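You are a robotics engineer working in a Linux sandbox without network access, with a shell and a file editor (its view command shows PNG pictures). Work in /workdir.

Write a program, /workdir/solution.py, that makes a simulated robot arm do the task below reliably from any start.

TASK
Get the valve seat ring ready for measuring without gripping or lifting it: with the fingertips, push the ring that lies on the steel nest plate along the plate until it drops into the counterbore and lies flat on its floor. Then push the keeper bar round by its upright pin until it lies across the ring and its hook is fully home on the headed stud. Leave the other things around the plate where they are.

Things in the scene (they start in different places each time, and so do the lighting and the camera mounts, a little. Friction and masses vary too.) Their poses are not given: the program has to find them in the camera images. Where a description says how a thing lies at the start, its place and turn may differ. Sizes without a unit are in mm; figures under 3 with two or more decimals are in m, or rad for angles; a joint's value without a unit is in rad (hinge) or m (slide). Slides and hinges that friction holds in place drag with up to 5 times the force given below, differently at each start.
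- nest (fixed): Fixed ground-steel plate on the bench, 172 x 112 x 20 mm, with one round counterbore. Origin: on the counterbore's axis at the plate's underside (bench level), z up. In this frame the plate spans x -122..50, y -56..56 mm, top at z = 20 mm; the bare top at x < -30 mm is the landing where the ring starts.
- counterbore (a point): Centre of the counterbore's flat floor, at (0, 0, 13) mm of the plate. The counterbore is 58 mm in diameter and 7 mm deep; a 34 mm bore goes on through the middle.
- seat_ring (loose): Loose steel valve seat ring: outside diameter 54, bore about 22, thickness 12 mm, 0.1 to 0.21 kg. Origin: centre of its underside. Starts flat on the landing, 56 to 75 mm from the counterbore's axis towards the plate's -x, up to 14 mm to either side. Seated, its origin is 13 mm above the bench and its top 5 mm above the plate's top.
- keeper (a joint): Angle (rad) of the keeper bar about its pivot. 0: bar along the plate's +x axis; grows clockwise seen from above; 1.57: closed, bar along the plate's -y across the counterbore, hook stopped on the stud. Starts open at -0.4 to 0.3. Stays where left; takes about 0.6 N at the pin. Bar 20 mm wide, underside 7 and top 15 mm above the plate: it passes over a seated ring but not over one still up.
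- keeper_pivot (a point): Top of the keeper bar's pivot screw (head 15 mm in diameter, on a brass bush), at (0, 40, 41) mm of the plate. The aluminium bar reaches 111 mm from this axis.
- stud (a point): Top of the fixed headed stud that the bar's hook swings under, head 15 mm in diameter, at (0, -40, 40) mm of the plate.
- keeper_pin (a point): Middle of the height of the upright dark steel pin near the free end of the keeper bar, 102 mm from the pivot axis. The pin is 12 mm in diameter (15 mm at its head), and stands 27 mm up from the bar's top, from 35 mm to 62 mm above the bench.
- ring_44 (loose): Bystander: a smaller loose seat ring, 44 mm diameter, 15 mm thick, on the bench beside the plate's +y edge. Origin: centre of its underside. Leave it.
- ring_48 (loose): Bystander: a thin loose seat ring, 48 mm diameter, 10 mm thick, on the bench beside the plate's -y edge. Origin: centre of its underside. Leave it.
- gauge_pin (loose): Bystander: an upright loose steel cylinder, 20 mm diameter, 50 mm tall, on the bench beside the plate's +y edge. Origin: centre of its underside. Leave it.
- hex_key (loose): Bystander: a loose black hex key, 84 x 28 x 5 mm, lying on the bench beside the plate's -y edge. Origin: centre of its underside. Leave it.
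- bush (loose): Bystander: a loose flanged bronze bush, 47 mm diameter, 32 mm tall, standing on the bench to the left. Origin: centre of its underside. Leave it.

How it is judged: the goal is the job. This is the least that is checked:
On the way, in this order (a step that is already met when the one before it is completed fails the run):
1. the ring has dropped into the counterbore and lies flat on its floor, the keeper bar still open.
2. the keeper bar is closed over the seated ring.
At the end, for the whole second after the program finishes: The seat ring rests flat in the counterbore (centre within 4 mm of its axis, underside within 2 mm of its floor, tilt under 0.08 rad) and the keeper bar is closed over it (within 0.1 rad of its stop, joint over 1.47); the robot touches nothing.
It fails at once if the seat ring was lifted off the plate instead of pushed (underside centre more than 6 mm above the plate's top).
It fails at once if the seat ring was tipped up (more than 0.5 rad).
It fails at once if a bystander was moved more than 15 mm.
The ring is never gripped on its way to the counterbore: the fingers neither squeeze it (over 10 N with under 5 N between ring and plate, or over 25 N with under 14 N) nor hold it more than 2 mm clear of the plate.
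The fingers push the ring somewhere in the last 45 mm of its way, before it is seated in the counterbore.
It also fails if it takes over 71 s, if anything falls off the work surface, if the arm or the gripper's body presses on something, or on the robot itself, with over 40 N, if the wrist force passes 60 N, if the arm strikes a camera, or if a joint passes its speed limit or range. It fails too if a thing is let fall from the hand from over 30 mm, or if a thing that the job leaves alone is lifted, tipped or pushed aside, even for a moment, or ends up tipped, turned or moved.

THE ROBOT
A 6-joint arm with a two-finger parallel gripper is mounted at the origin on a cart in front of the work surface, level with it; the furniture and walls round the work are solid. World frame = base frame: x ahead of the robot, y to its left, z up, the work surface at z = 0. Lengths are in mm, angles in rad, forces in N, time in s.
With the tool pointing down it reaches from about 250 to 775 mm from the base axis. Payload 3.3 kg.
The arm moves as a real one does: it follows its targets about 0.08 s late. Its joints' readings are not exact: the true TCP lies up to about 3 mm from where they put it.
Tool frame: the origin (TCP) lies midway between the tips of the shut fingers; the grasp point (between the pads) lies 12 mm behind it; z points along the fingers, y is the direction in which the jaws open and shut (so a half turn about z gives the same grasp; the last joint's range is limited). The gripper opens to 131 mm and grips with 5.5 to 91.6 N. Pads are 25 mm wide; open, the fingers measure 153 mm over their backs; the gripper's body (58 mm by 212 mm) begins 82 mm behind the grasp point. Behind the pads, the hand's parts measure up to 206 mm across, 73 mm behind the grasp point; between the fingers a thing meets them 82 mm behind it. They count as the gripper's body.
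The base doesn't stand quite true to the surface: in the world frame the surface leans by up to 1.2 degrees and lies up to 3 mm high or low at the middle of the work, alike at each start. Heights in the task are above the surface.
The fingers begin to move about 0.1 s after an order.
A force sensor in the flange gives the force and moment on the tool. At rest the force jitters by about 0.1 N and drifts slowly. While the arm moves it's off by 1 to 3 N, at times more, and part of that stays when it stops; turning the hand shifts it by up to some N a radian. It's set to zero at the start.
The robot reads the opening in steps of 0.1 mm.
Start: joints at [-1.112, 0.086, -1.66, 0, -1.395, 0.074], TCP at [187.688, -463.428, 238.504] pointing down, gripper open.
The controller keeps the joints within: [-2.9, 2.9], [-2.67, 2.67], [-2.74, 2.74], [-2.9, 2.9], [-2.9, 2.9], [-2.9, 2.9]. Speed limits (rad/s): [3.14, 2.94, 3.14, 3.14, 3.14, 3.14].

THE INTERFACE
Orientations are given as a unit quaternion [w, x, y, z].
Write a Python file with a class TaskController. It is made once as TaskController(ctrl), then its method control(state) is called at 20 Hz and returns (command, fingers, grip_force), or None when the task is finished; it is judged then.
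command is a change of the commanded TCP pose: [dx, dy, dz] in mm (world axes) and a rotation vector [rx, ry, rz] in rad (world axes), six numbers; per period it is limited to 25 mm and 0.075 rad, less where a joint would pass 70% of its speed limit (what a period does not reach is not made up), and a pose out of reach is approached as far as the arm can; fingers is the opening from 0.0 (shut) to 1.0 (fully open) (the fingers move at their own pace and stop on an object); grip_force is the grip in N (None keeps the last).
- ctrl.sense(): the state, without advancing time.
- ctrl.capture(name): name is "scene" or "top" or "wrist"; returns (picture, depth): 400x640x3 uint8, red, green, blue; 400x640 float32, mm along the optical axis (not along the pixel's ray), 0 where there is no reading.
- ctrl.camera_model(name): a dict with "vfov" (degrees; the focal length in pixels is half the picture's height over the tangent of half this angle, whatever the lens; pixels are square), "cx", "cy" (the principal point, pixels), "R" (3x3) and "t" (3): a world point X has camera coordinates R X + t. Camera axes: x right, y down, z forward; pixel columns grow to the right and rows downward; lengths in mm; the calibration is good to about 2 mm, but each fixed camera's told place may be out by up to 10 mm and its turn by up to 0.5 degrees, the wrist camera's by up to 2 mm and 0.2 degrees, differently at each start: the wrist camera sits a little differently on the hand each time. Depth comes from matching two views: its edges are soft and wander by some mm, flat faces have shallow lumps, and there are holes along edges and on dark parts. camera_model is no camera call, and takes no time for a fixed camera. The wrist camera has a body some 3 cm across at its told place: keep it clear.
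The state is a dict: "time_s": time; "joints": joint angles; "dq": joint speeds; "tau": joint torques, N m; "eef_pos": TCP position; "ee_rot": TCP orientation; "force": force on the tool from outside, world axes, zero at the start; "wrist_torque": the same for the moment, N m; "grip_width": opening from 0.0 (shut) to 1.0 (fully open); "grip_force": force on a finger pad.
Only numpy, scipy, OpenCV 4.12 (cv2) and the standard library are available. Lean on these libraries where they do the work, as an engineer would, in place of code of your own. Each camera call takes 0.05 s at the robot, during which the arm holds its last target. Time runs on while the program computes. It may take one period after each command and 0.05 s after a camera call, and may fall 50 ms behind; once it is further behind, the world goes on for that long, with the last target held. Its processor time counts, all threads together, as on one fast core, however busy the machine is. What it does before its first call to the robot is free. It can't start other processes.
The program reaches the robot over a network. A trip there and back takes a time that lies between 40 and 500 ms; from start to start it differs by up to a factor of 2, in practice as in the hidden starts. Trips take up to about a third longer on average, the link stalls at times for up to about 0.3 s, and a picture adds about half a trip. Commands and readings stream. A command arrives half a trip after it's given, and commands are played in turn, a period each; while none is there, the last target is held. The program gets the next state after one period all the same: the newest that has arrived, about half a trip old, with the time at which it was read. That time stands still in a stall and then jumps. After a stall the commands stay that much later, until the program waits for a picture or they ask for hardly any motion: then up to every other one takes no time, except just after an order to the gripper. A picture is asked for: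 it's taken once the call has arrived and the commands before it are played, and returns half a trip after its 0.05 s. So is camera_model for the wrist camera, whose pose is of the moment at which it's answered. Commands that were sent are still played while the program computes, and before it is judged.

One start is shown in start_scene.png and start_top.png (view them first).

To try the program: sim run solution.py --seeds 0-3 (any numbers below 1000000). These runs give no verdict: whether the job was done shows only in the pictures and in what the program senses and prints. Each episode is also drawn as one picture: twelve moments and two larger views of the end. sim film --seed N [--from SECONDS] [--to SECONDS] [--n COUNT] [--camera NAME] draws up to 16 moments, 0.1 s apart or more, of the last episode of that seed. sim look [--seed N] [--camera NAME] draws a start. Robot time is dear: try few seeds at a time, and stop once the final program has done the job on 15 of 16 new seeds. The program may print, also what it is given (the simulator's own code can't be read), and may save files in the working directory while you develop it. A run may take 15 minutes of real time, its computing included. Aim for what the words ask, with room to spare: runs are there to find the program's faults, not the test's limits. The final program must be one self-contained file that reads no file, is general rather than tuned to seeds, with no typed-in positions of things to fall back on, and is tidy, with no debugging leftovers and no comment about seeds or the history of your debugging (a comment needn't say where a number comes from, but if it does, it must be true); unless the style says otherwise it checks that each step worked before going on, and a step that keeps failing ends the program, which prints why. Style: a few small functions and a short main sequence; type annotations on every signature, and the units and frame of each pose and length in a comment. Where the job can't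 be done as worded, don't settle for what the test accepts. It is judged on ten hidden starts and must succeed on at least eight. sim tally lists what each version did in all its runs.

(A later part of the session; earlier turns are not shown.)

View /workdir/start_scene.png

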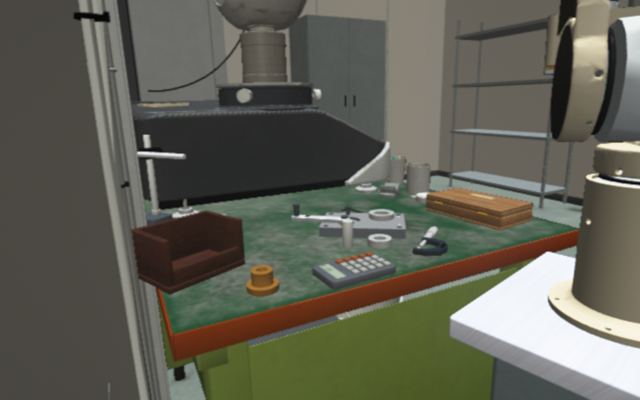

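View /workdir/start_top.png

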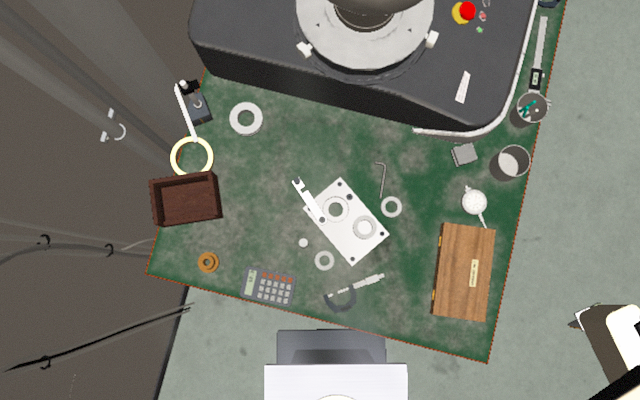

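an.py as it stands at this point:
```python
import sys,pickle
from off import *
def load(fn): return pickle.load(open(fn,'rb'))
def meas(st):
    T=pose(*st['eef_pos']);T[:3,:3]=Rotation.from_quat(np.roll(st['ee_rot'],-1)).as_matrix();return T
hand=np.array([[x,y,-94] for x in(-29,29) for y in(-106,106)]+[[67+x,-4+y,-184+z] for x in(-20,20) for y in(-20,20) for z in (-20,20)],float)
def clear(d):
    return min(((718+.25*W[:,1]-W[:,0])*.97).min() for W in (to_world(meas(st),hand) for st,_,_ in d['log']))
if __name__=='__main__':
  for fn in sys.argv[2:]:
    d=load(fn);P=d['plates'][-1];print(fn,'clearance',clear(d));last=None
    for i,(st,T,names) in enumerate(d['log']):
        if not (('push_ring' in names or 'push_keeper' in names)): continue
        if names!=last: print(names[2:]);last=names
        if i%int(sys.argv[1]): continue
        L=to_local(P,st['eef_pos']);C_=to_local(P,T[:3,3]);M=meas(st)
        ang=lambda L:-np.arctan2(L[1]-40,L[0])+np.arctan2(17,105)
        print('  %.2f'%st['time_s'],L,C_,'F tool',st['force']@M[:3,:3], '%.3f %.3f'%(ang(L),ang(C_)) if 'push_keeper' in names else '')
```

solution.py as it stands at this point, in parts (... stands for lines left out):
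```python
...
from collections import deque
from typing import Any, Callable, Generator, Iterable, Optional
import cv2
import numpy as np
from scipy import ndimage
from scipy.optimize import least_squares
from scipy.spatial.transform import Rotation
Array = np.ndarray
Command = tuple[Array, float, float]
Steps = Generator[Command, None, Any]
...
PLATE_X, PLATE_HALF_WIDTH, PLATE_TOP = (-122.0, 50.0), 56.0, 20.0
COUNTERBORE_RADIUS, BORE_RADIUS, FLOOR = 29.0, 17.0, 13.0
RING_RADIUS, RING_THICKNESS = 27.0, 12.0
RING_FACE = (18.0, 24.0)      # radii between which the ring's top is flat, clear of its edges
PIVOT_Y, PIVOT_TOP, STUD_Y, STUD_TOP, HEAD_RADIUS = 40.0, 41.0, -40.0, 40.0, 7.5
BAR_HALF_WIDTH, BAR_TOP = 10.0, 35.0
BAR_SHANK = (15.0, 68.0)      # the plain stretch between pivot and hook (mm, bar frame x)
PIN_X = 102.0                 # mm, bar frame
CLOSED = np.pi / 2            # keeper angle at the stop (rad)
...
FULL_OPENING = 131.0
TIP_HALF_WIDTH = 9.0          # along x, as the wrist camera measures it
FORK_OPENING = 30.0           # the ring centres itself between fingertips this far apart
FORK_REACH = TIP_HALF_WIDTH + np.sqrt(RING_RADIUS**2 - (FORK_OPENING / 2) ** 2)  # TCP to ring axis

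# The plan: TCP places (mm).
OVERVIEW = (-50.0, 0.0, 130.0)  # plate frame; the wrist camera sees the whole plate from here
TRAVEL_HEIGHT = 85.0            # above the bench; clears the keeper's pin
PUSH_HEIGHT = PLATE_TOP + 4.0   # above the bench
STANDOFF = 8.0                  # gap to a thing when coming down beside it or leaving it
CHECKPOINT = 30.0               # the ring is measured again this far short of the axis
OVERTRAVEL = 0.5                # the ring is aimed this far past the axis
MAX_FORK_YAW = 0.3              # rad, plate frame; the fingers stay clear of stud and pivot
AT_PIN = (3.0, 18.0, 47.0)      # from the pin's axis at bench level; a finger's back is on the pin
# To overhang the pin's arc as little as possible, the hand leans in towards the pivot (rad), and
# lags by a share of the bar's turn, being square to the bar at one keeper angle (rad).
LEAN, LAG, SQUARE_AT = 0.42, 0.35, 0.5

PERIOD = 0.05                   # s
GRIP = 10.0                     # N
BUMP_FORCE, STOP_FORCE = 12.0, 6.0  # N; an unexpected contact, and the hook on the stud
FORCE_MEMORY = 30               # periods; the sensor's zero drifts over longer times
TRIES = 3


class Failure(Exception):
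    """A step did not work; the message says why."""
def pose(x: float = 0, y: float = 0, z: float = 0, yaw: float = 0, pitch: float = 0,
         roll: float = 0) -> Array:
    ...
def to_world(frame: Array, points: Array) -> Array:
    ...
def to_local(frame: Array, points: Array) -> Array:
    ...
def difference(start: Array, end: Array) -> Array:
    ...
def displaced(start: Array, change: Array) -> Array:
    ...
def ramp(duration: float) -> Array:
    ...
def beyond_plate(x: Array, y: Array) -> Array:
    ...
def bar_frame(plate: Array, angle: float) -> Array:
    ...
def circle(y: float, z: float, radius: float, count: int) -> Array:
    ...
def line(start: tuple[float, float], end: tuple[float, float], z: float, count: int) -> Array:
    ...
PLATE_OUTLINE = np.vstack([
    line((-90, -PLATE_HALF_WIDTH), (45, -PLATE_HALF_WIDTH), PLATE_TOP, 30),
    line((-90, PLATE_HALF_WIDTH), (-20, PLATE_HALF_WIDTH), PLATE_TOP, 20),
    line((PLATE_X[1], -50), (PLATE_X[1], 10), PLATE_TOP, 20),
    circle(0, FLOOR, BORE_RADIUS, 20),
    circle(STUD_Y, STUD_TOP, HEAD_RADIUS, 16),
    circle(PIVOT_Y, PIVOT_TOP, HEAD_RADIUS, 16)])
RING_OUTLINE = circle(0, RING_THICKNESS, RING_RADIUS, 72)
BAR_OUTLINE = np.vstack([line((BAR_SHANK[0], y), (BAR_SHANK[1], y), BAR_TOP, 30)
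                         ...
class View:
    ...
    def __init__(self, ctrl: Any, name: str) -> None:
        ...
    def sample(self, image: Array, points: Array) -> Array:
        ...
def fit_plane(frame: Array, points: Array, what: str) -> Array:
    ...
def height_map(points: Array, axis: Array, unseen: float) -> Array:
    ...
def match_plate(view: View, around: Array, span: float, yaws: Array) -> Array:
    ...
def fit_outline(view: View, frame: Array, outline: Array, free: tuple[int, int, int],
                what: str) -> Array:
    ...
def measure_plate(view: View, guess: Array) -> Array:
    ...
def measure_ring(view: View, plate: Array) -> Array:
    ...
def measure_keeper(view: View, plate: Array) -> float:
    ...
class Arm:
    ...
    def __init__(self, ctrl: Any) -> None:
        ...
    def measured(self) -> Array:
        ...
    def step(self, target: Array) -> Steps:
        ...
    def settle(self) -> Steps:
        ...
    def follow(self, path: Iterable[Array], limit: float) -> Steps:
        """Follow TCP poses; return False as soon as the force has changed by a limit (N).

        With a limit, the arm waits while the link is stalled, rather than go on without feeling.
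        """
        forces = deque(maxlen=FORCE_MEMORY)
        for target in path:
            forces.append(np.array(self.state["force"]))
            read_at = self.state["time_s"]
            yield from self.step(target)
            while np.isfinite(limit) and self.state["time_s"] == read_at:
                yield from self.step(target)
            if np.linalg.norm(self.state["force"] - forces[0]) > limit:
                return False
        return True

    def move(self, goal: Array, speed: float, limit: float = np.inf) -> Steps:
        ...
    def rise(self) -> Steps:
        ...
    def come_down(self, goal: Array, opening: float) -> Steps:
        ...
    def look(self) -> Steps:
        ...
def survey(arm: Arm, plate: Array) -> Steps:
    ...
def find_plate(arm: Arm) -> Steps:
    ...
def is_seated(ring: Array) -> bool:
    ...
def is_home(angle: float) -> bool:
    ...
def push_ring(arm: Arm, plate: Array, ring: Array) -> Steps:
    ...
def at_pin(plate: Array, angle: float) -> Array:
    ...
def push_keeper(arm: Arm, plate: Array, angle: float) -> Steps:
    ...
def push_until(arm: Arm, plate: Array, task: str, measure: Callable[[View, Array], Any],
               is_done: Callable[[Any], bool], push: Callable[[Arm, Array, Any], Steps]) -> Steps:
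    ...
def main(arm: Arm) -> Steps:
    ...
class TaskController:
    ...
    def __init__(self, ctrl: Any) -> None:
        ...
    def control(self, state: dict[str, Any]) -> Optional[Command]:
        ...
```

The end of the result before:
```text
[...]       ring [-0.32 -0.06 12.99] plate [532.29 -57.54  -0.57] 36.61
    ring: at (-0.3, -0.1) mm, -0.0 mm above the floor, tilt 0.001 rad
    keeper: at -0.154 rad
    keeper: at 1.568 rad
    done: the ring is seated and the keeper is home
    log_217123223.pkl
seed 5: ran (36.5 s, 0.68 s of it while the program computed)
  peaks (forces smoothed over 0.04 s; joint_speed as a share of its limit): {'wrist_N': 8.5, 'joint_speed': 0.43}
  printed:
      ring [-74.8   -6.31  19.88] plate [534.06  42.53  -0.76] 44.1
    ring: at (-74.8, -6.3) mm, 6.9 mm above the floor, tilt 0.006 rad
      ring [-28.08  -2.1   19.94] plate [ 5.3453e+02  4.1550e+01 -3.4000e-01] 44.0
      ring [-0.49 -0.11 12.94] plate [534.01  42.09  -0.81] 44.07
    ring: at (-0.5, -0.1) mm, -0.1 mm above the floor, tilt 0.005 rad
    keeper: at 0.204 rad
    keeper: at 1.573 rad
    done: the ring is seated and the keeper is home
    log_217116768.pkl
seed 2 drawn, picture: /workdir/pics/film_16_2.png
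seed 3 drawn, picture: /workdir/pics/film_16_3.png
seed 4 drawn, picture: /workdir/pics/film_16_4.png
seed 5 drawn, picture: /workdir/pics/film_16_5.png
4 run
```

```bash
cd /workdir; cat > an3.py <<'E'
from an import *
for fn in sys.argv[1:]:
    d=load(fn);P=d['plates'][-1];print(fn,'clear %.0f'%clear(d),'q5',max(st['joints'][4] for st,_,_ in d['log']).round(2),'q6',min(st['joints'][5] for st,_,_ in d['log']).round(2))
    seg=[];
    for st,T,names in d['log']:
        if not seg or seg[-1][0]!=names: seg.append((names,[]))
        seg[-1][1].append((st,T))
    for names,L in seg:
        if 'follow' in names and any(n.startswith('push_r') or n.startswith('push_k') for n in names):
            F=np.array([s['force'] for s,_ in L]);dF=max(np.linalg.norm(F[i]-F[max(0,i-30)]) for i in range(len(F)))
            Z=[to_local(P,s['eef_pos'])[2] for s,_ in L]
            print('  %-40s t %.1f-%.1f dF %.1f z %.1f..%.1f'%(names[2:-2],L[0][0]['time_s'],L[-1][0]['time_s'],dF,min(Z),max(Z)))
    k=[i for i,(st,T,n) in enumerate(d['log']) if 'push_keeper' in n][-1]
    for st,T,n in d['log'][k-30:k+12:3]:
        M=meas(st);pin=to_local(P,(M@np.linalg.inv(pose(*AT_PIN,pitch=-LEAN,roll=np.pi)))[:3,3])
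        print('     %.2f a %.3f r %.1f'%(st['time_s'],-np.arctan2(pin[1]-40,pin[0]),np.hypot(pin[0],pin[1]-40)),(st['force']-d['log'][k-40][0]['force'])@M[:3,:3],n[3])
E
python3 an3.py log_217118178.pkl log_217117804.pkl log_217123223.pkl log_217116768.pkl; sim film --seed 2 --from 12 --to 35 --n 16 --camera wrist
```

```text
log_217118178.pkl clear 90 q5 -0.5 q6 -0.68
  ['push_ring', 'come_down', 'move']       t 5.8-6.8 dF 2.6 z 99.8..130.4
  ['push_ring', 'come_down', 'move']       t 7.3-9.2 dF 1.7 z 27.0..85.1
  ['push_ring', 'move']                    t 9.5-12.4 dF 1.2 z 22.9..24.5
  ['push_ring', 'move']                    t 12.7-16.3 dF 1.7 z 24.3..24.5
  ['push_ring', 'move']                    t 16.6-17.0 dF 0.6 z 24.3..24.4
  ['push_keeper', 'come_down', 'move']     t 20.4-22.2 dF 2.2 z 91.8..130.0
  ['push_keeper', 'come_down', 'move']     t 22.8-23.9 dF 1.6 z 50.9..86.7
  ['push_keeper']                          t 24.4-30.4 dF 7.1 z 45.6..51.9
  ['push_keeper']                          t 30.6-32.5 dF 5.1 z 47.3..47.6
  ['push_keeper', 'move']                  t 32.6-33.0 dF 3.3 z 47.6..47.7
     31.45 a 1.541 r 102.5 [2.09 0.47 2.22] follow
     31.61 a 1.545 r 102.4 [1.97 0.73 3.58] follow
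     31.76 a 1.549 r 102.3 [2.23 0.77 3.84] follow
     31.88 a 1.551 r 102.3 [1.95 0.44 3.91] follow
     32.04 a 1.555 r 102.3 [1.86 0.81 3.84] follow
     32.20 a 1.559 r 102.3 [1.7  0.75 4.14] follow
     32.34 a 1.562 r 102.3 [2.19 0.62 4.11] follow
     32.48 a 1.563 r 102.3 [ 2.15 -0.01  4.82] follow
     32.65 a 1.564 r 102.3 [ 2.15 -1.    6.26] move
     32.80 a 1.564 r 102.2 [ 2.43 -1.93  6.3 ] move
     32.96 a 1.569 r 101.0 [1.5  1.5  3.77] move
     33.11 a 1.539 r 99.4 [-0.05  3.38  3.33] rise
     33.26 a 1.508 r 99.5 [0.51 3.39 2.84] rise
     33.40 a 1.530 r 99.0 [-0.72  3.4   4.59] rise
log_217117804.pkl clear 54 q5 -0.52 q6 -0.9
  ['push_ring', 'come_down', 'move']       t 6.1-7.2 dF 2.1 z 105.1..130.7
  ['push_ring', 'come_down', 'move']       t 7.9-9.8 dF 1.4 z 27.9..83.4
  ['push_ring', 'move']                    t 10.2-12.2 dF 1.6 z 22.7..24.4
  ['push_ring', 'move']                    t 12.5-16.1 dF 3.3 z 24.3..24.4
  ['push_ring', 'move']                    t 16.4-16.8 dF 0.8 z 24.2..24.4
  ['push_keeper', 'come_down', 'move']     t 19.9-21.8 dF 2.3 z 92.9..130.1
  ['push_keeper', 'come_down', 'move']     t 22.3-23.5 dF 1.3 z 52.7..85.9
  ['push_keeper']                          t 23.9-28.7 dF 4.8 z 45.7..50.7
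  ['push_keeper']                          t 29.2-31.7 dF 6.0 z 47.3..47.6
  ['push_keeper', 'move']                  t 31.8-32.1 dF 3.6 z 47.6..47.8
     30.62 a 1.564 r 102.5 [-0.27 -0.05  0.14] follow
     30.77 a 1.568 r 102.5 [-0.26 -0.16  0.02] follow
     30.89 a 1.571 r 102.5 [-0.24 -0.25  0.09] follow
     31.07 a 1.575 r 102.5 [-0.3  -0.25  0.14] follow
     31.23 a 1.579 r 102.6 [-0.61 -0.18  0.17] follow
     31.37 a 1.580 r 102.6 [-1.09 -1.37  0.69] follow
     31.51 a 1.581 r 102.6 [-0.91 -3.61  1.32] follow
     31.66 a 1.582 r 102.7 [-1.42 -5.5   2.03] follow
     31.82 a 1.581 r 102.6 [-0.83 -5.4   2.95] move
     31.98 a 1.582 r 102.6 [-0.24 -7.1   4.81] move
     32.12 a 1.582 r 102.3 [ 2.13 -4.25  4.58] move
     32.27 a 1.586 r 100.2 [-1.38  1.91  0.26] rise
     32.43 a 1.538 r 99.3 [-1.17  1.44  0.42] rise
     32.56 a 1.546 r 99.5 [-1.25  2.08  1.64] rise
log_217123223.pkl clear 75 q5 -0.49 q6 -0.85
  ['push_ring', 'come_down', 'move']       t 5.8-7.0 dF 2.2 z 103.4..131.2
  ['push_ring', 'come_down', 'move']       t 7.6-9.4 dF 1.3 z 29.0..84.2
  ['push_ring', 'move']                    t 9.9-12.8 dF 1.8 z 23.3..24.9
  ['push_ring', 'move']                    t 13.1-16.6 dF 1.3 z 24.7..24.9
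  ['push_ring', 'move']                    t 16.9-17.3 dF 0.5 z 24.8..24.8
  ['push_keeper', 'come_down', 'move']     t 20.8-22.6 dF 2.6 z 92.6..130.8
  ['push_keeper', 'come_down', 'move']     t 23.2-24.4 dF 1.8 z 53.6..86.9
  ['push_keeper']                          t 24.8-30.4 dF 5.0 z 46.0..51.3
  ['push_keeper']                          t 30.8-33.5 dF 5.5 z 47.3..47.6
  ['push_keeper', 'move']                  t 33.6-33.8 dF 3.8 z 47.6..47.7
     32.41 a 1.563 r 102.5 [-0.46 -0.46  0.28] follow
     32.56 a 1.567 r 102.5 [-0.39 -0.05  0.41] follow
     32.72 a 1.571 r 102.6 [-0.34 -0.6   0.15] follow
     32.87 a 1.575 r 102.6 [-0.78 -0.1   0.01] follow
     33.02 a 1.579 r 102.6 [-0.57 -0.06  0.13] follow
     33.16 a 1.582 r 102.6 [-0.29 -0.82  0.31] follow
     33.31 a 1.583 r 102.7 [-0.47 -2.13  1.01] follow
     33.47 a 1.584 r 102.7 [-0.98 -4.27  1.9 ] follow
     33.62 a 1.584 r 102.7 [-1.36 -6.21  2.49] move
     33.76 a 1.584 r 102.7 [-1.59 -7.84  3.45] move
     33.84 a 1.585 r 102.7 [-1.88 -8.94  3.69] move
     34.07 a 1.589 r 101.4 [ 1.42 -1.49  0.59] rise
     34.22 a 1.588 r 101.2 [-0.39  1.56  0.34] rise
     34.36 a 1.551 r 99.8 [-1.41  1.79  0.45] rise
log_217116768.pkl clear 95 q5 -0.49 q6 -0.87
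  ['push_ring', 'come_down', 'move']       t 5.8-6.7 dF 2.5 z 98.9..130.9
  ['push_ring', 'come_down', 'move']       t 7.2-9.1 dF 1.2 z 26.7..85.2
  ['push_ring', 'move']                    t 9.5-12.2 dF 1.5 z 22.9..24.5
  ['push_ring', 'move']                    t 12.5-16.0 dF 1.1 z 24.4..24.5
  ['push_ring', 'move']                    t 16.3-16.7 dF 0.8 z 24.0..24.5
  ['push_keeper', 'come_down', 'move']     t 19.8-21.5 dF 2.8 z 92.7..130.2
  ['push_keeper', 'come_down', 'move']     t 22.0-23.2 dF 1.0 z 50.6..87.2
  ['push_keeper']                          t 23.6-28.0 dF 3.5 z 46.4..49.6
  ['push_keeper']                          t 28.4-31.2 dF 5.8 z 47.5..47.7
  ['push_keeper', 'move']                  t 31.2-31.6 dF 6.9 z 47.7..47.8
     30.06 a 1.567 r 102.8 [ 0.16  0.11 -0.61] follow
     30.19 a 1.571 r 102.8 [ 0.14 -0.17 -0.17] follow
     30.36 a 1.575 r 102.8 [-0.1  -0.27 -0.55] follow
     30.50 a 1.579 r 102.8 [ 0.27 -0.19 -0.29] follow
     30.66 a 1.583 r 102.8 [ 0.47 -0.52 -0.47] follow
     30.81 a 1.587 r 102.8 [ 0.33 -0.79 -0.29] follow
     30.95 a 1.587 r 102.9 [-0.09 -1.9   0.98] follow
     31.11 a 1.589 r 102.9 [-0.1  -4.18  1.94] follow
     31.26 a 1.589 r 103.0 [-0.46 -5.8   2.77] move
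     31.41 a 1.589 r 102.9 [-0.07 -6.19  3.88] move
     31.55 a 1.592 r 101.8 [ 1.3   0.26 -0.61] move
     31.71 a 1.557 r 99.7 [-0.35  1.04 -0.12] rise
     31.86 a 1.538 r 99.9 [-0.12  1.09 -0.74] rise
     32.01 a 1.554 r 98.9 [-0.27  1.55  0.1 ] rise
picture: /workdir/pics/part_0_2.png
```

View /workdir/pics/part_0_2.png

```bash
cd /workdir; cat > an4.py <<'E'
from an import *
ims=[]
for fn in sys.argv[1:]:
    d=load(fn);P=d['plates'][-1];v=View(C(d['views'][-1]),'');P=measure_plate(v,P)
    x,y=np.mgrid[35:-35:-.125,60:-80:-.125];im=v.sample(v.colour,to_world(P,np.dstack([x,y,0*x+35])))[...,::-1].astype(np.uint8).copy()
    ims.append(cv2.resize(im,None,fx=.8,fy=.8))
    print(fn,measure_keeper(v,P),measure_ring(v,P)[:3,3])
cv2.imwrite('a.png',np.vstack([np.hstack(ims[:2]),np.hstack(ims[2:])]))
E
python3 an4.py log_217118178.pkl log_217117804.pkl log_217123223.pkl log_216929953.pkl; python3 - <<'E'
import sys;sys.path.insert(0,'/workdir')
from an import *
d=load('/workdir/log_217118178.pkl');P=d['plates'][-1]
for st,T,n in d['log'][::2]:
    if 28.5<st['time_s']<33.5:
        M=meas(st);pin=to_local(P,(M@np.linalg.inv(pose(*AT_PIN,pitch=-LEAN,roll=np.pi)))[:3,3])
        print('     %.2f a %.3f r %.1f z %.1f'%(st['time_s'],-np.arctan2(pin[1]-40,pin[0]),np.hypot(pin[0],pin[1]-40),pin[2]),st['force']@P[:3,:3],st['dq'][[1,4]],n[3])
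E
```

View /workdir/a.png

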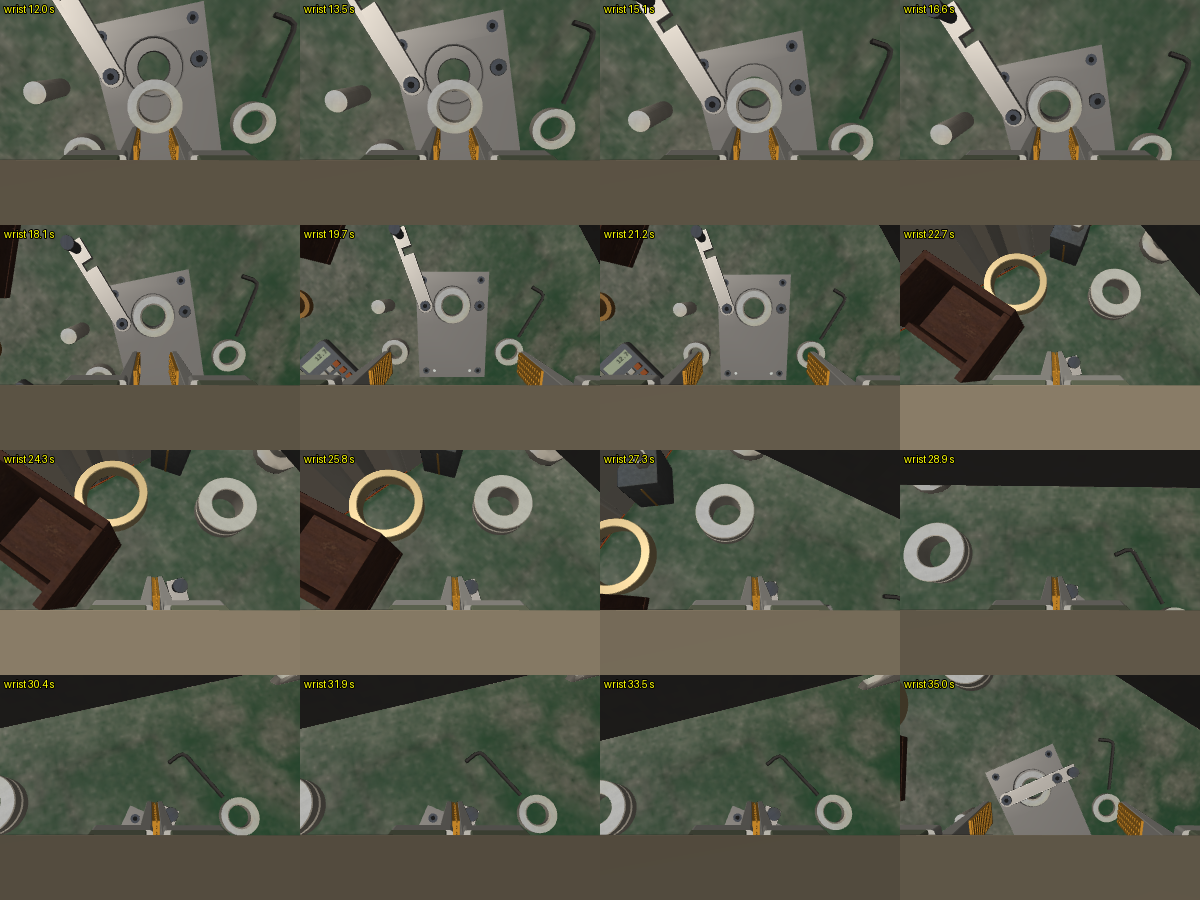

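```text
log_217118178.pkl 1.565702236214401 [-0.98 -0.61 12.89]
log_217117804.pkl 1.5764061382534391 [-0.7  -0.67 12.93]
log_217123223.pkl 1.5680643180500093 [ 0.95  0.16 12.94]
log_216929953.pkl 1.5778694666383049 [ 0.01  0.52 13.02]
     28.54 a 0.901 r 107.4 z 4.2 [4.41 2.05 2.62] [ 0.   -0.06] follow
     28.66 a 0.951 r 106.8 z 3.4 [3.77 0.69 1.99] [-0.   -0.06] follow
     28.75 a 0.991 r 106.2 z 2.8 [3.96 1.94 2.42] [-0.   -0.06] follow
     28.86 a 1.035 r 105.6 z 2.0 [3.95 1.8  2.19] [-0.01 -0.06] follow
     28.95 a 1.072 r 105.2 z 1.8 [3.61 0.94 1.45] [-0.01 -0.06] follow
     29.06 a 1.113 r 104.8 z 1.6 [ 3.53 -0.05  1.1 ] [-0.01 -0.06] follow
     29.14 a 1.143 r 104.5 z 1.6 [3.58 0.39 1.15] [-0.01 -0.06] follow
     29.25 a 1.183 r 104.1 z 1.5 [4.09 0.48 1.67] [-0.02 -0.09] follow
     29.36 a 1.248 r 103.0 z 0.9 [4.05 0.13 1.88] [-0.03 -0.09] follow
     29.45 a 1.299 r 102.5 z 0.7 [ 3.91 -0.18  1.51] [-0.03 -0.08] follow
     29.56 a 1.347 r 102.4 z 0.7 [4.04 0.49 1.61] [-0.02 -0.07] follow
     29.65 a 1.379 r 102.4 z 0.7 [ 3.36 -0.36  1.69] [-0.02 -0.06] follow
     29.76 a 1.411 r 102.5 z 0.7 [2.89 0.9  0.97] [-0.01 -0.05] follow
     29.86 a 1.436 r 102.4 z 0.6 [2.81 0.16 0.79] [-0.01 -0.05] follow
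     29.95 a 1.456 r 102.5 z 0.6 [2.54 0.14 1.74] [-0.01 -0.04] follow
     30.05 a 1.475 r 102.5 z 0.6 [3.37 0.21 2.04] [-0.01 -0.04] follow
     30.16 a 1.494 r 102.6 z 0.6 [2.92 1.32 2.37] [-0.01 -0.03] follow
     30.25 a 1.507 r 102.6 z 0.5 [3.16 1.87 2.52] [-0.01 -0.03] follow
     30.35 a 1.518 r 102.7 z 0.5 [2.94 1.91 2.95] [-0.01 -0.02] follow
     30.44 a 1.526 r 102.7 z 0.5 [2.85 2.09 2.8 ] [-0.   -0.01] follow
     30.55 a 1.533 r 102.8 z 0.5 [3.09 2.81 2.89] [-0.   -0.01] settle
     30.63 a 1.536 r 102.8 z 0.5 [2.44 3.21 3.  ] [ 0. -0.] settle
     30.63 a 1.536 r 102.8 z 0.5 [2.44 3.21 3.  ] [ 0. -0.] settle
     30.63 a 1.536 r 102.8 z 0.5 [2.44 3.21 3.  ] [ 0. -0.] follow
     30.96 a 1.536 r 102.8 z 0.5 [2.77 3.3  3.11] [-0. -0.] follow
     31.06 a 1.537 r 102.8 z 0.5 [2.88 3.12 2.97] [ 0. -0.] follow
     31.15 a 1.536 r 102.8 z 0.5 [2.51 2.55 2.61] [-0. -0.] follow
     31.25 a 1.537 r 102.7 z 0.6 [2.85 1.4  2.05] [ 0. -0.] follow
     31.36 a 1.538 r 102.6 z 0.5 [3.1  0.35 2.26] [ 0. -0.] follow
     31.45 a 1.541 r 102.5 z 0.4 [3.42 0.53 1.94] [ 0.   -0.01] follow
     31.55 a 1.544 r 102.4 z 0.3 [3.22 0.51 1.14] [-0. -0.] follow
     31.65 a 1.546 r 102.4 z 0.4 [ 3.62 -0.4   0.81] [-0. -0.] follow
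     31.76 a 1.549 r 102.3 z 0.4 [ 3.42 -0.32  0.52] [ 0. -0.] follow
     31.83 a 1.551 r 102.3 z 0.4 [ 3.48 -0.4   0.35] [-0.   -0.01] follow
     31.96 a 1.553 r 102.3 z 0.4 [3.54 0.06 0.02] [-0. -0.] follow
     32.04 a 1.555 r 102.3 z 0.4 [ 3.24 -0.03  0.36] [-0. -0.] follow
     32.15 a 1.557 r 102.3 z 0.4 [ 3.38 -0.2   0.04] [ 0.   -0.01] follow
     32.25 a 1.560 r 102.3 z 0.5 [ 3.17 -0.12  0.03] [-0. -0.] follow
     32.34 a 1.562 r 102.3 z 0.5 [ 3.56 -0.35  0.25] [-0.   -0.01] follow
     32.45 a 1.563 r 102.3 z 0.5 [ 4.04 -0.15 -0.24] [ 0. -0.] follow
     32.48 a 1.563 r 102.3 z 0.5 [ 4.24 -0.34 -0.41] [-0. -0.] follow
     32.65 a 1.564 r 102.3 z 0.6 [ 5.36 -0.53 -1.72] [-0. -0.] move
     32.76 a 1.564 r 102.2 z 0.6 [ 6.24 -0.41 -1.71] [-0. -0.] move
     32.86 a 1.565 r 102.0 z 0.6 [ 5.89 -0.77 -0.67] [-0.   -0.01] move
     32.96 a 1.569 r 101.0 z 0.6 [2.43 0.04 0.28] [ 0.   -0.05] move
     33.06 a 1.558 r 99.7 z 0.8 [-0.4   0.45  0.4 ] [ 0.04 -0.02] rise
     33.15 a 1.523 r 99.3 z 1.0 [-0.03  0.5   0.51] [ 0.05 -0.  ] rise
     33.26 a 1.508 r 99.5 z 1.3 [0.2  0.55 0.73] [-0.   -0.05] rise
     33.35 a 1.525 r 99.4 z 2.8 [ 0.84  0.43 -1.05] [-0.07 -0.15] rise
     33.45 a 1.528 r 98.9 z 11.0 [-0.21  0.52 -0.28] [-0.19 -0.21] rise
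```

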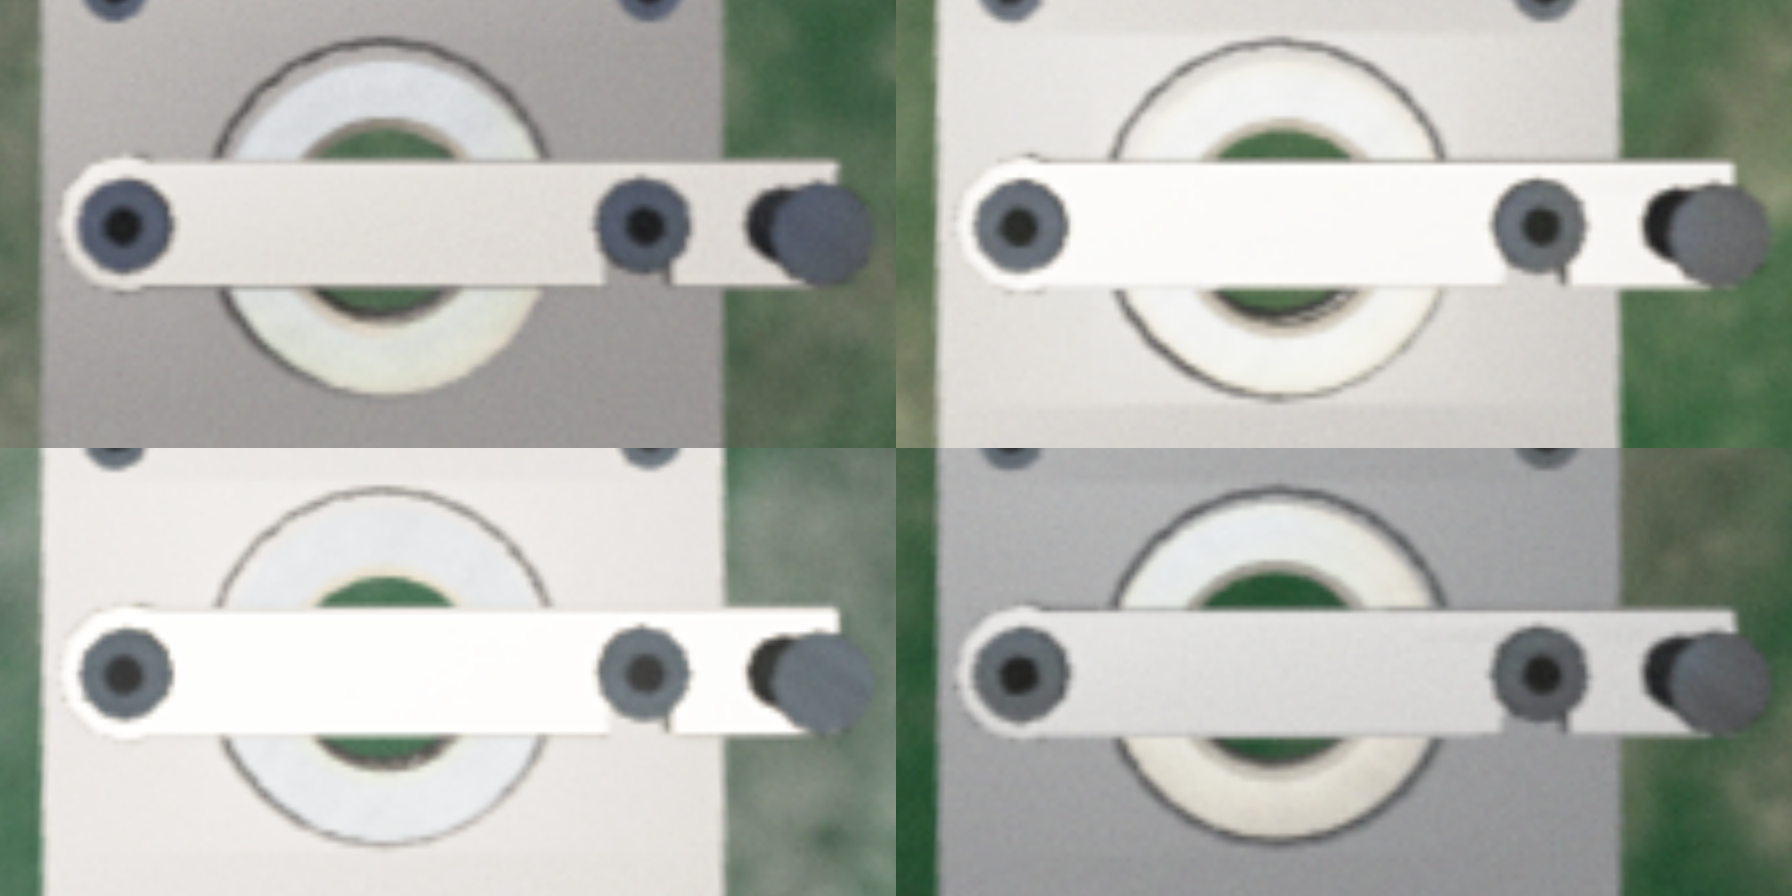

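```bash
cd /workdir; python3 - <<'E'
s=open('solution.py').read()
def rep(a,b):
    global s
    assert s.count(a)==1,a
    s=s.replace(a,b)
rep("return False as soon as the force has changed by a limit (N).","return False as soon as the force against the motion rises by a limit (N).")
rep("""            read_at = self.state["time_s"]
""","""            read_at, ahead = self.state["time_s"], (target - self.target)[:3, 3]
""")
rep("""np.linalg.norm(self.state["force"] - forces[0]) > limit:""","""(forces[0] - self.state["force"]) @ ahead / (np.linalg.norm(ahead) + 1e-9) > limit:""")
rep("PUSH_HEIGHT = PLATE_TOP + 4.0","PUSH_HEIGHT = PLATE_TOP + 4.5")
rep("OVERTRAVEL = 0.5 ","OVERTRAVEL = 1.0 ")
rep("BUMP_FORCE, STOP_FORCE = 12.0, 6.0","BUMP_FORCE, STOP_FORCE = 10.0, 6.0")
rep('''"""Follow TCP poses; return False as soon as the force against the motion rises by a limit (N).''','''"""Follow TCP poses; return False once the force against the motion rises by a limit (N).''')
open('solution.py','w').write(s)
E
cat solution.py dbg_tail.py > sab.py; cat >> sab.py <<'E'
_pr,_pk_=push_ring,push_keeper; _n={'r':0,'k':0}
def push_ring(arm,plate,ring):
    global OVERTRAVEL
    OVERTRAVEL=-6.0 if _n['r']==0 else 1.0; _n['r']+=1
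    yield from _pr(arm,plate,ring)
def push_keeper(arm,plate,a):
    global CLOSED
    CLOSED=np.pi/2-(0.16 if _n['k']==0 else 0); _n['k']+=1
    yield from _pk_(arm,plate,a)
    CLOSED=np.pi/2
E
sim run sab.py --seeds 6-7
```

```text
seed 6: ran (62.02 s, 0.58 s of it while the program computed)
  peaks (forces smoothed over 0.04 s; joint_speed as a share of its limit): {'wrist_N': 9.87, 'joint_speed': 0.44}
  printed:
      ring [-56.4    3.74  19.99] plate [528.11  94.55   0.86] 47.46
    ring: at (-56.4, 3.7) mm, 7.0 mm above the floor, tilt 0.007 rad
      ring [-29.77   1.93  20.  ] plate [528.59  93.92   1.26] 47.48
      ring [-9.38  2.25 17.99] plate [528.34  94.65   0.78] 47.44
    ring: at (-9.4, 2.3) mm, 5.0 mm above the floor, tilt 0.230 rad
      ring [-0.5   0.11 12.97] plate [528.14  94.18   1.33] 47.44
      ring [-0.44  0.21 12.82] plate [528.3   94.66   0.86] 47.5
    ring: at (-0.4, 0.2) mm, -0.2 mm above the floor, tilt 0.003 rad
    keeper: at -0.310 rad
    the keeper's stop was not felt
    keeper: at 1.494 rad
    keeper: at 1.573 rad
    done: the ring is seated and the keeper is home
    log_217289395.pkl
seed 7: ran (50.43 s, 0.81 s of it while the program computed)
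  peaks (forces smoothed over 0.04 s; joint_speed as a share of its limit): {'wrist_N': 11.67, 'joint_speed': 0.44}
  printed:
      ring [-74.94  -2.23  19.97] plate [532.06  72.83  -1.39] 41.94
    ring: at (-74.9, -2.2) mm, 7.0 mm above the floor, tilt 0.002 rad
      ring [-30.29   0.12  20.  ] plate [ 5.3269e+02  7.2330e+01 -4.4000e-01] 41.94
      ring [-1.500e+00  1.000e-02  1.296e+01] plate [531.63  72.77  -1.91] 41.9
    ring: at (-1.5, 0.0) mm, -0.0 mm above the floor, tilt 0.005 rad
    keeper: at 0.029 rad
    the keeper's stop was not felt
    keeper: at 1.494 rad
    keeper: at 1.583 rad
    done: the ring is seated and the keeper is home
    log_217263263.pkl
seed 6 drawn, picture: /workdir/pics/film_18_6.png
seed 7 drawn, picture: /workdir/pics/film_18_7.png
2 run
```

```bash
cd /workdir; cat solution.py > tilt.py; cat >> tilt.py <<'E'

def main(arm):
    plate = yield from find_plate(arm)
    view = yield from survey(arm, plate); ring=measure_ring(view,plate)
    start = ring[:2, 3]; d=np.linalg.norm(start)
    fork = pose(z=PUSH_HEIGHT, yaw=np.arctan2(-start[1], -start[0])) @ pose(-FORK_REACH, roll=np.pi)
    yield from arm.come_down(plate @ pose(*start) @ fork @ pose(-STANDOFF), FORK_OPENING)
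    for k in [24,18,15,13,11.5,10,8.5,7,5.5,4,2,0]:
        yield from arm.move(plate @ pose(*(start/d*k)) @ fork, 30 if k==24 else 15, BUMP_FORCE)
        v=yield from arm.look(); p=measure_plate(v,plate); r=measure_ring(v,p)
        L=to_local(p@r,v.points); q=np.hypot(L[:,0],L[:,1]); res=L[(q>19)&(q<23),2]-12
        print(k,r[:3,3].round(1),'tilt %.3f'%np.arccos(min(1,r[2,2])),'res',np.percentile(res,[10,90]).round(1),(arm.state['force']@p[:3,:3]).round(1))
        if k==8.5: cv2.imwrite('tilt.png',cv2.resize(v.colour[80:300,200:440,::-1],None,fx=3,fy=3))
E
sim run tilt.py --seeds 7-9
```

```text
seed 7: ran (26.16 s, 0.69 s of it while the program computed)
  peaks (forces smoothed over 0.04 s; joint_speed as a share of its limit): {'wrist_N': 3.49, 'joint_speed': 0.2}
  printed:
    [ WARN:0@37.902] global loadsave.cpp:1063 imwrite_ Unsupported depth image for selected encoder is fallbacked to CV_8U.
    24 [-24.2   0.3  20. ] tilt 0.002 res [-1.000e-01  1.312e+02] [-2.5  2.   0.6]
    18 [-18.2   0.4  20. ] tilt 0.010 res [-1.000e-01  1.313e+02] [-2.6  1.8  0.4]
    15 [-15.3   0.6  19.9] tilt 0.023 res [-1.000e-01  1.312e+02] [-2.6  2.   0.4]
    13 [-10.3   1.1  18.3] tilt 0.250 res [-0.7  0.9] [-2.  2. -0.]
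    11.5 [-10.3   1.2  18.3] tilt 0.251 res [-0.8  0.9] [-2.1  1.8  0.1]
    10 [-10.4   1.1  18.3] tilt 0.251 res [-0.7  0.9] [-2.1  1.8  0.3]
    8.5 [-10.4   1.2  18.2] tilt 0.251 res [-0.7  0.9] [-1.8  2.1  0. ]
    7 [-10.    1.4  18.2] tilt 0.246 res [-0.7  0.9] [-3.8  2.8  0.1]
    5.5 [-4.  -0.1 16.2] tilt 0.143 res [-0.7  0.9] [-1.9  2.   0. ]
    4 [-4.  -0.  16.2] tilt 0.143 res [ -0.7 100.5] [-2.   2.   0.1]
    2 [-2.8  0.2 12.9] tilt 0.003 res [-1.000e-01  1.382e+02] [-2.3  2.1 -0.4]
    0 [-2.3  0.4 13. ] tilt 0.002 res [-1.000e-01  1.381e+02] [-2.6  1.9  0. ]
seed 8: ran (29.93 s, 1.43 s of it while the program computed)
  peaks (forces smoothed over 0.04 s; joint_speed as a share of its limit): {'wrist_N': 5.92, 'joint_speed': 0.18}
  printed:
    [ WARN:0@41.322] global loadsave.cpp:1063 imwrite_ Unsupported depth image for selected encoder is fallbacked to CV_8U.
    24 [-24.4  -0.7  20. ] tilt 0.004 res [-1.000e-01  1.314e+02] [ 5.8 -3.6 -0.8]
    18 [-18.2  -0.4  20. ] tilt 0.008 res [-1.000e-01  1.314e+02] [ 5.4 -3.4 -0.1]
    15 [-15.2  -0.2  19.9] tilt 0.014 res [-1.000e-01  1.314e+02] [ 5.3 -3.5  0.2]
    13 [-13.3  -0.   19.9] tilt 0.019 res [-1.000e-01  1.314e+02] [ 5.2 -3.   0.3]
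    11.5 [-10.    1.3  18.4] tilt 0.243 res [-0.7  0.9] [ 6.  -2.9 -0.2]
    10 [-10.    1.4  18.3] tilt 0.242 res [-0.8  0.9] [ 5.5 -2.9 -0. ]
    8.5 [-10.    1.4  18.4] tilt 0.244 res [-0.8  0.8] [ 5.6 -3.2 -0.2]
    7 [-9.2  1.3 18.3] tilt 0.234 res [-0.7  0.9] [ 4.4 -3.  -0.1]
    5.5 [-0.1  0.7 13. ] tilt 0.002 res [-1.00e-01  1.39e+02] [ 5.4 -3.3 -0. ]
    4 [-0.1  0.7 12.9] tilt 0.003 res [-1.000e-01  1.387e+02] [ 5.8 -3.5  0.1]
    2 [-0.2  0.7 12.9] tilt 0.002 res [-1.000e-01  1.385e+02] [ 5.9 -3.3  0.1]
    0 [-0.3  0.7 12.9] tilt 0.003 res [-1.000e-01  1.386e+02] [ 5.7 -3.2  0.2]
seed 9: ran (29.15 s, 1.1 s of it while the program computed)
  peaks (forces smoothed over 0.04 s; joint_speed as a share of its limit): {'wrist_N': 1.8, 'joint_speed': 0.18}
  printed:
    [ WARN:0@41.839] global loadsave.cpp:1063 imwrite_ Unsupported depth image for selected encoder is fallbacked to CV_8U.
    24 [-22.2   2.8  19.9] tilt 0.004 res [-1.000e-01  1.329e+02] [ 0.3  3.  -0.3]
    18 [-16.2   1.7  19.9] tilt 0.012 res [-1.000e-01  1.329e+02] [-0.   2.9 -0.1]
    15 [-9.1  2.6 17.9] tilt 0.231 res [-0.8  0.9] [ 1.   3.2 -0. ]
    13 [-9.1  2.5 18. ] tilt 0.229 res [-0.7  0.9] [ 0.7  3.4 -0.2]
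    11.5 [-9.2  2.6 17.9] tilt 0.229 res [-0.7  0.9] [ 0.7  3.4 -0.5]
    10 [-8.4  2.2 17.9] tilt 0.215 res [-0.8  0.9] [ 0.7  3.  -0.4]
    8.5 [-7.5  1.9 17.7] tilt 0.207 res [-0.8  0.9] [ 0.7  3.1 -0.5]
    7 [ 1.1 -0.2 12.9] tilt 0.004 res [ -0.  140.1] [ 0.4  3.3 -0.4]
    5.5 [ 0.7 -0.1 12.9] tilt 0.003 res [-1.0e-01  1.4e+02] [ 1.2  3.1 -0.4]
    4 [ 0.4 -0.  13. ] tilt 0.002 res [-1.0e-01  1.4e+02] [ 0.8  2.9 -0.2]
    2 [ 0.3 -0.  12.9] tilt 0.003 res [ -0.  139.8] [ 0.6  3.3 -0.4]
    0 [ 0.3 -0.  12.9] tilt 0.003 res [-1.000e-01  1.399e+02] [ 0.5  3.2 -0.3]
seed 7 drawn, picture: /workdir/pics/film_21_7.png
seed 8 drawn, picture: /workdir/pics/film_21_8.png
seed 9 drawn, picture: /workdir/pics/film_21_9.png
3 run
```

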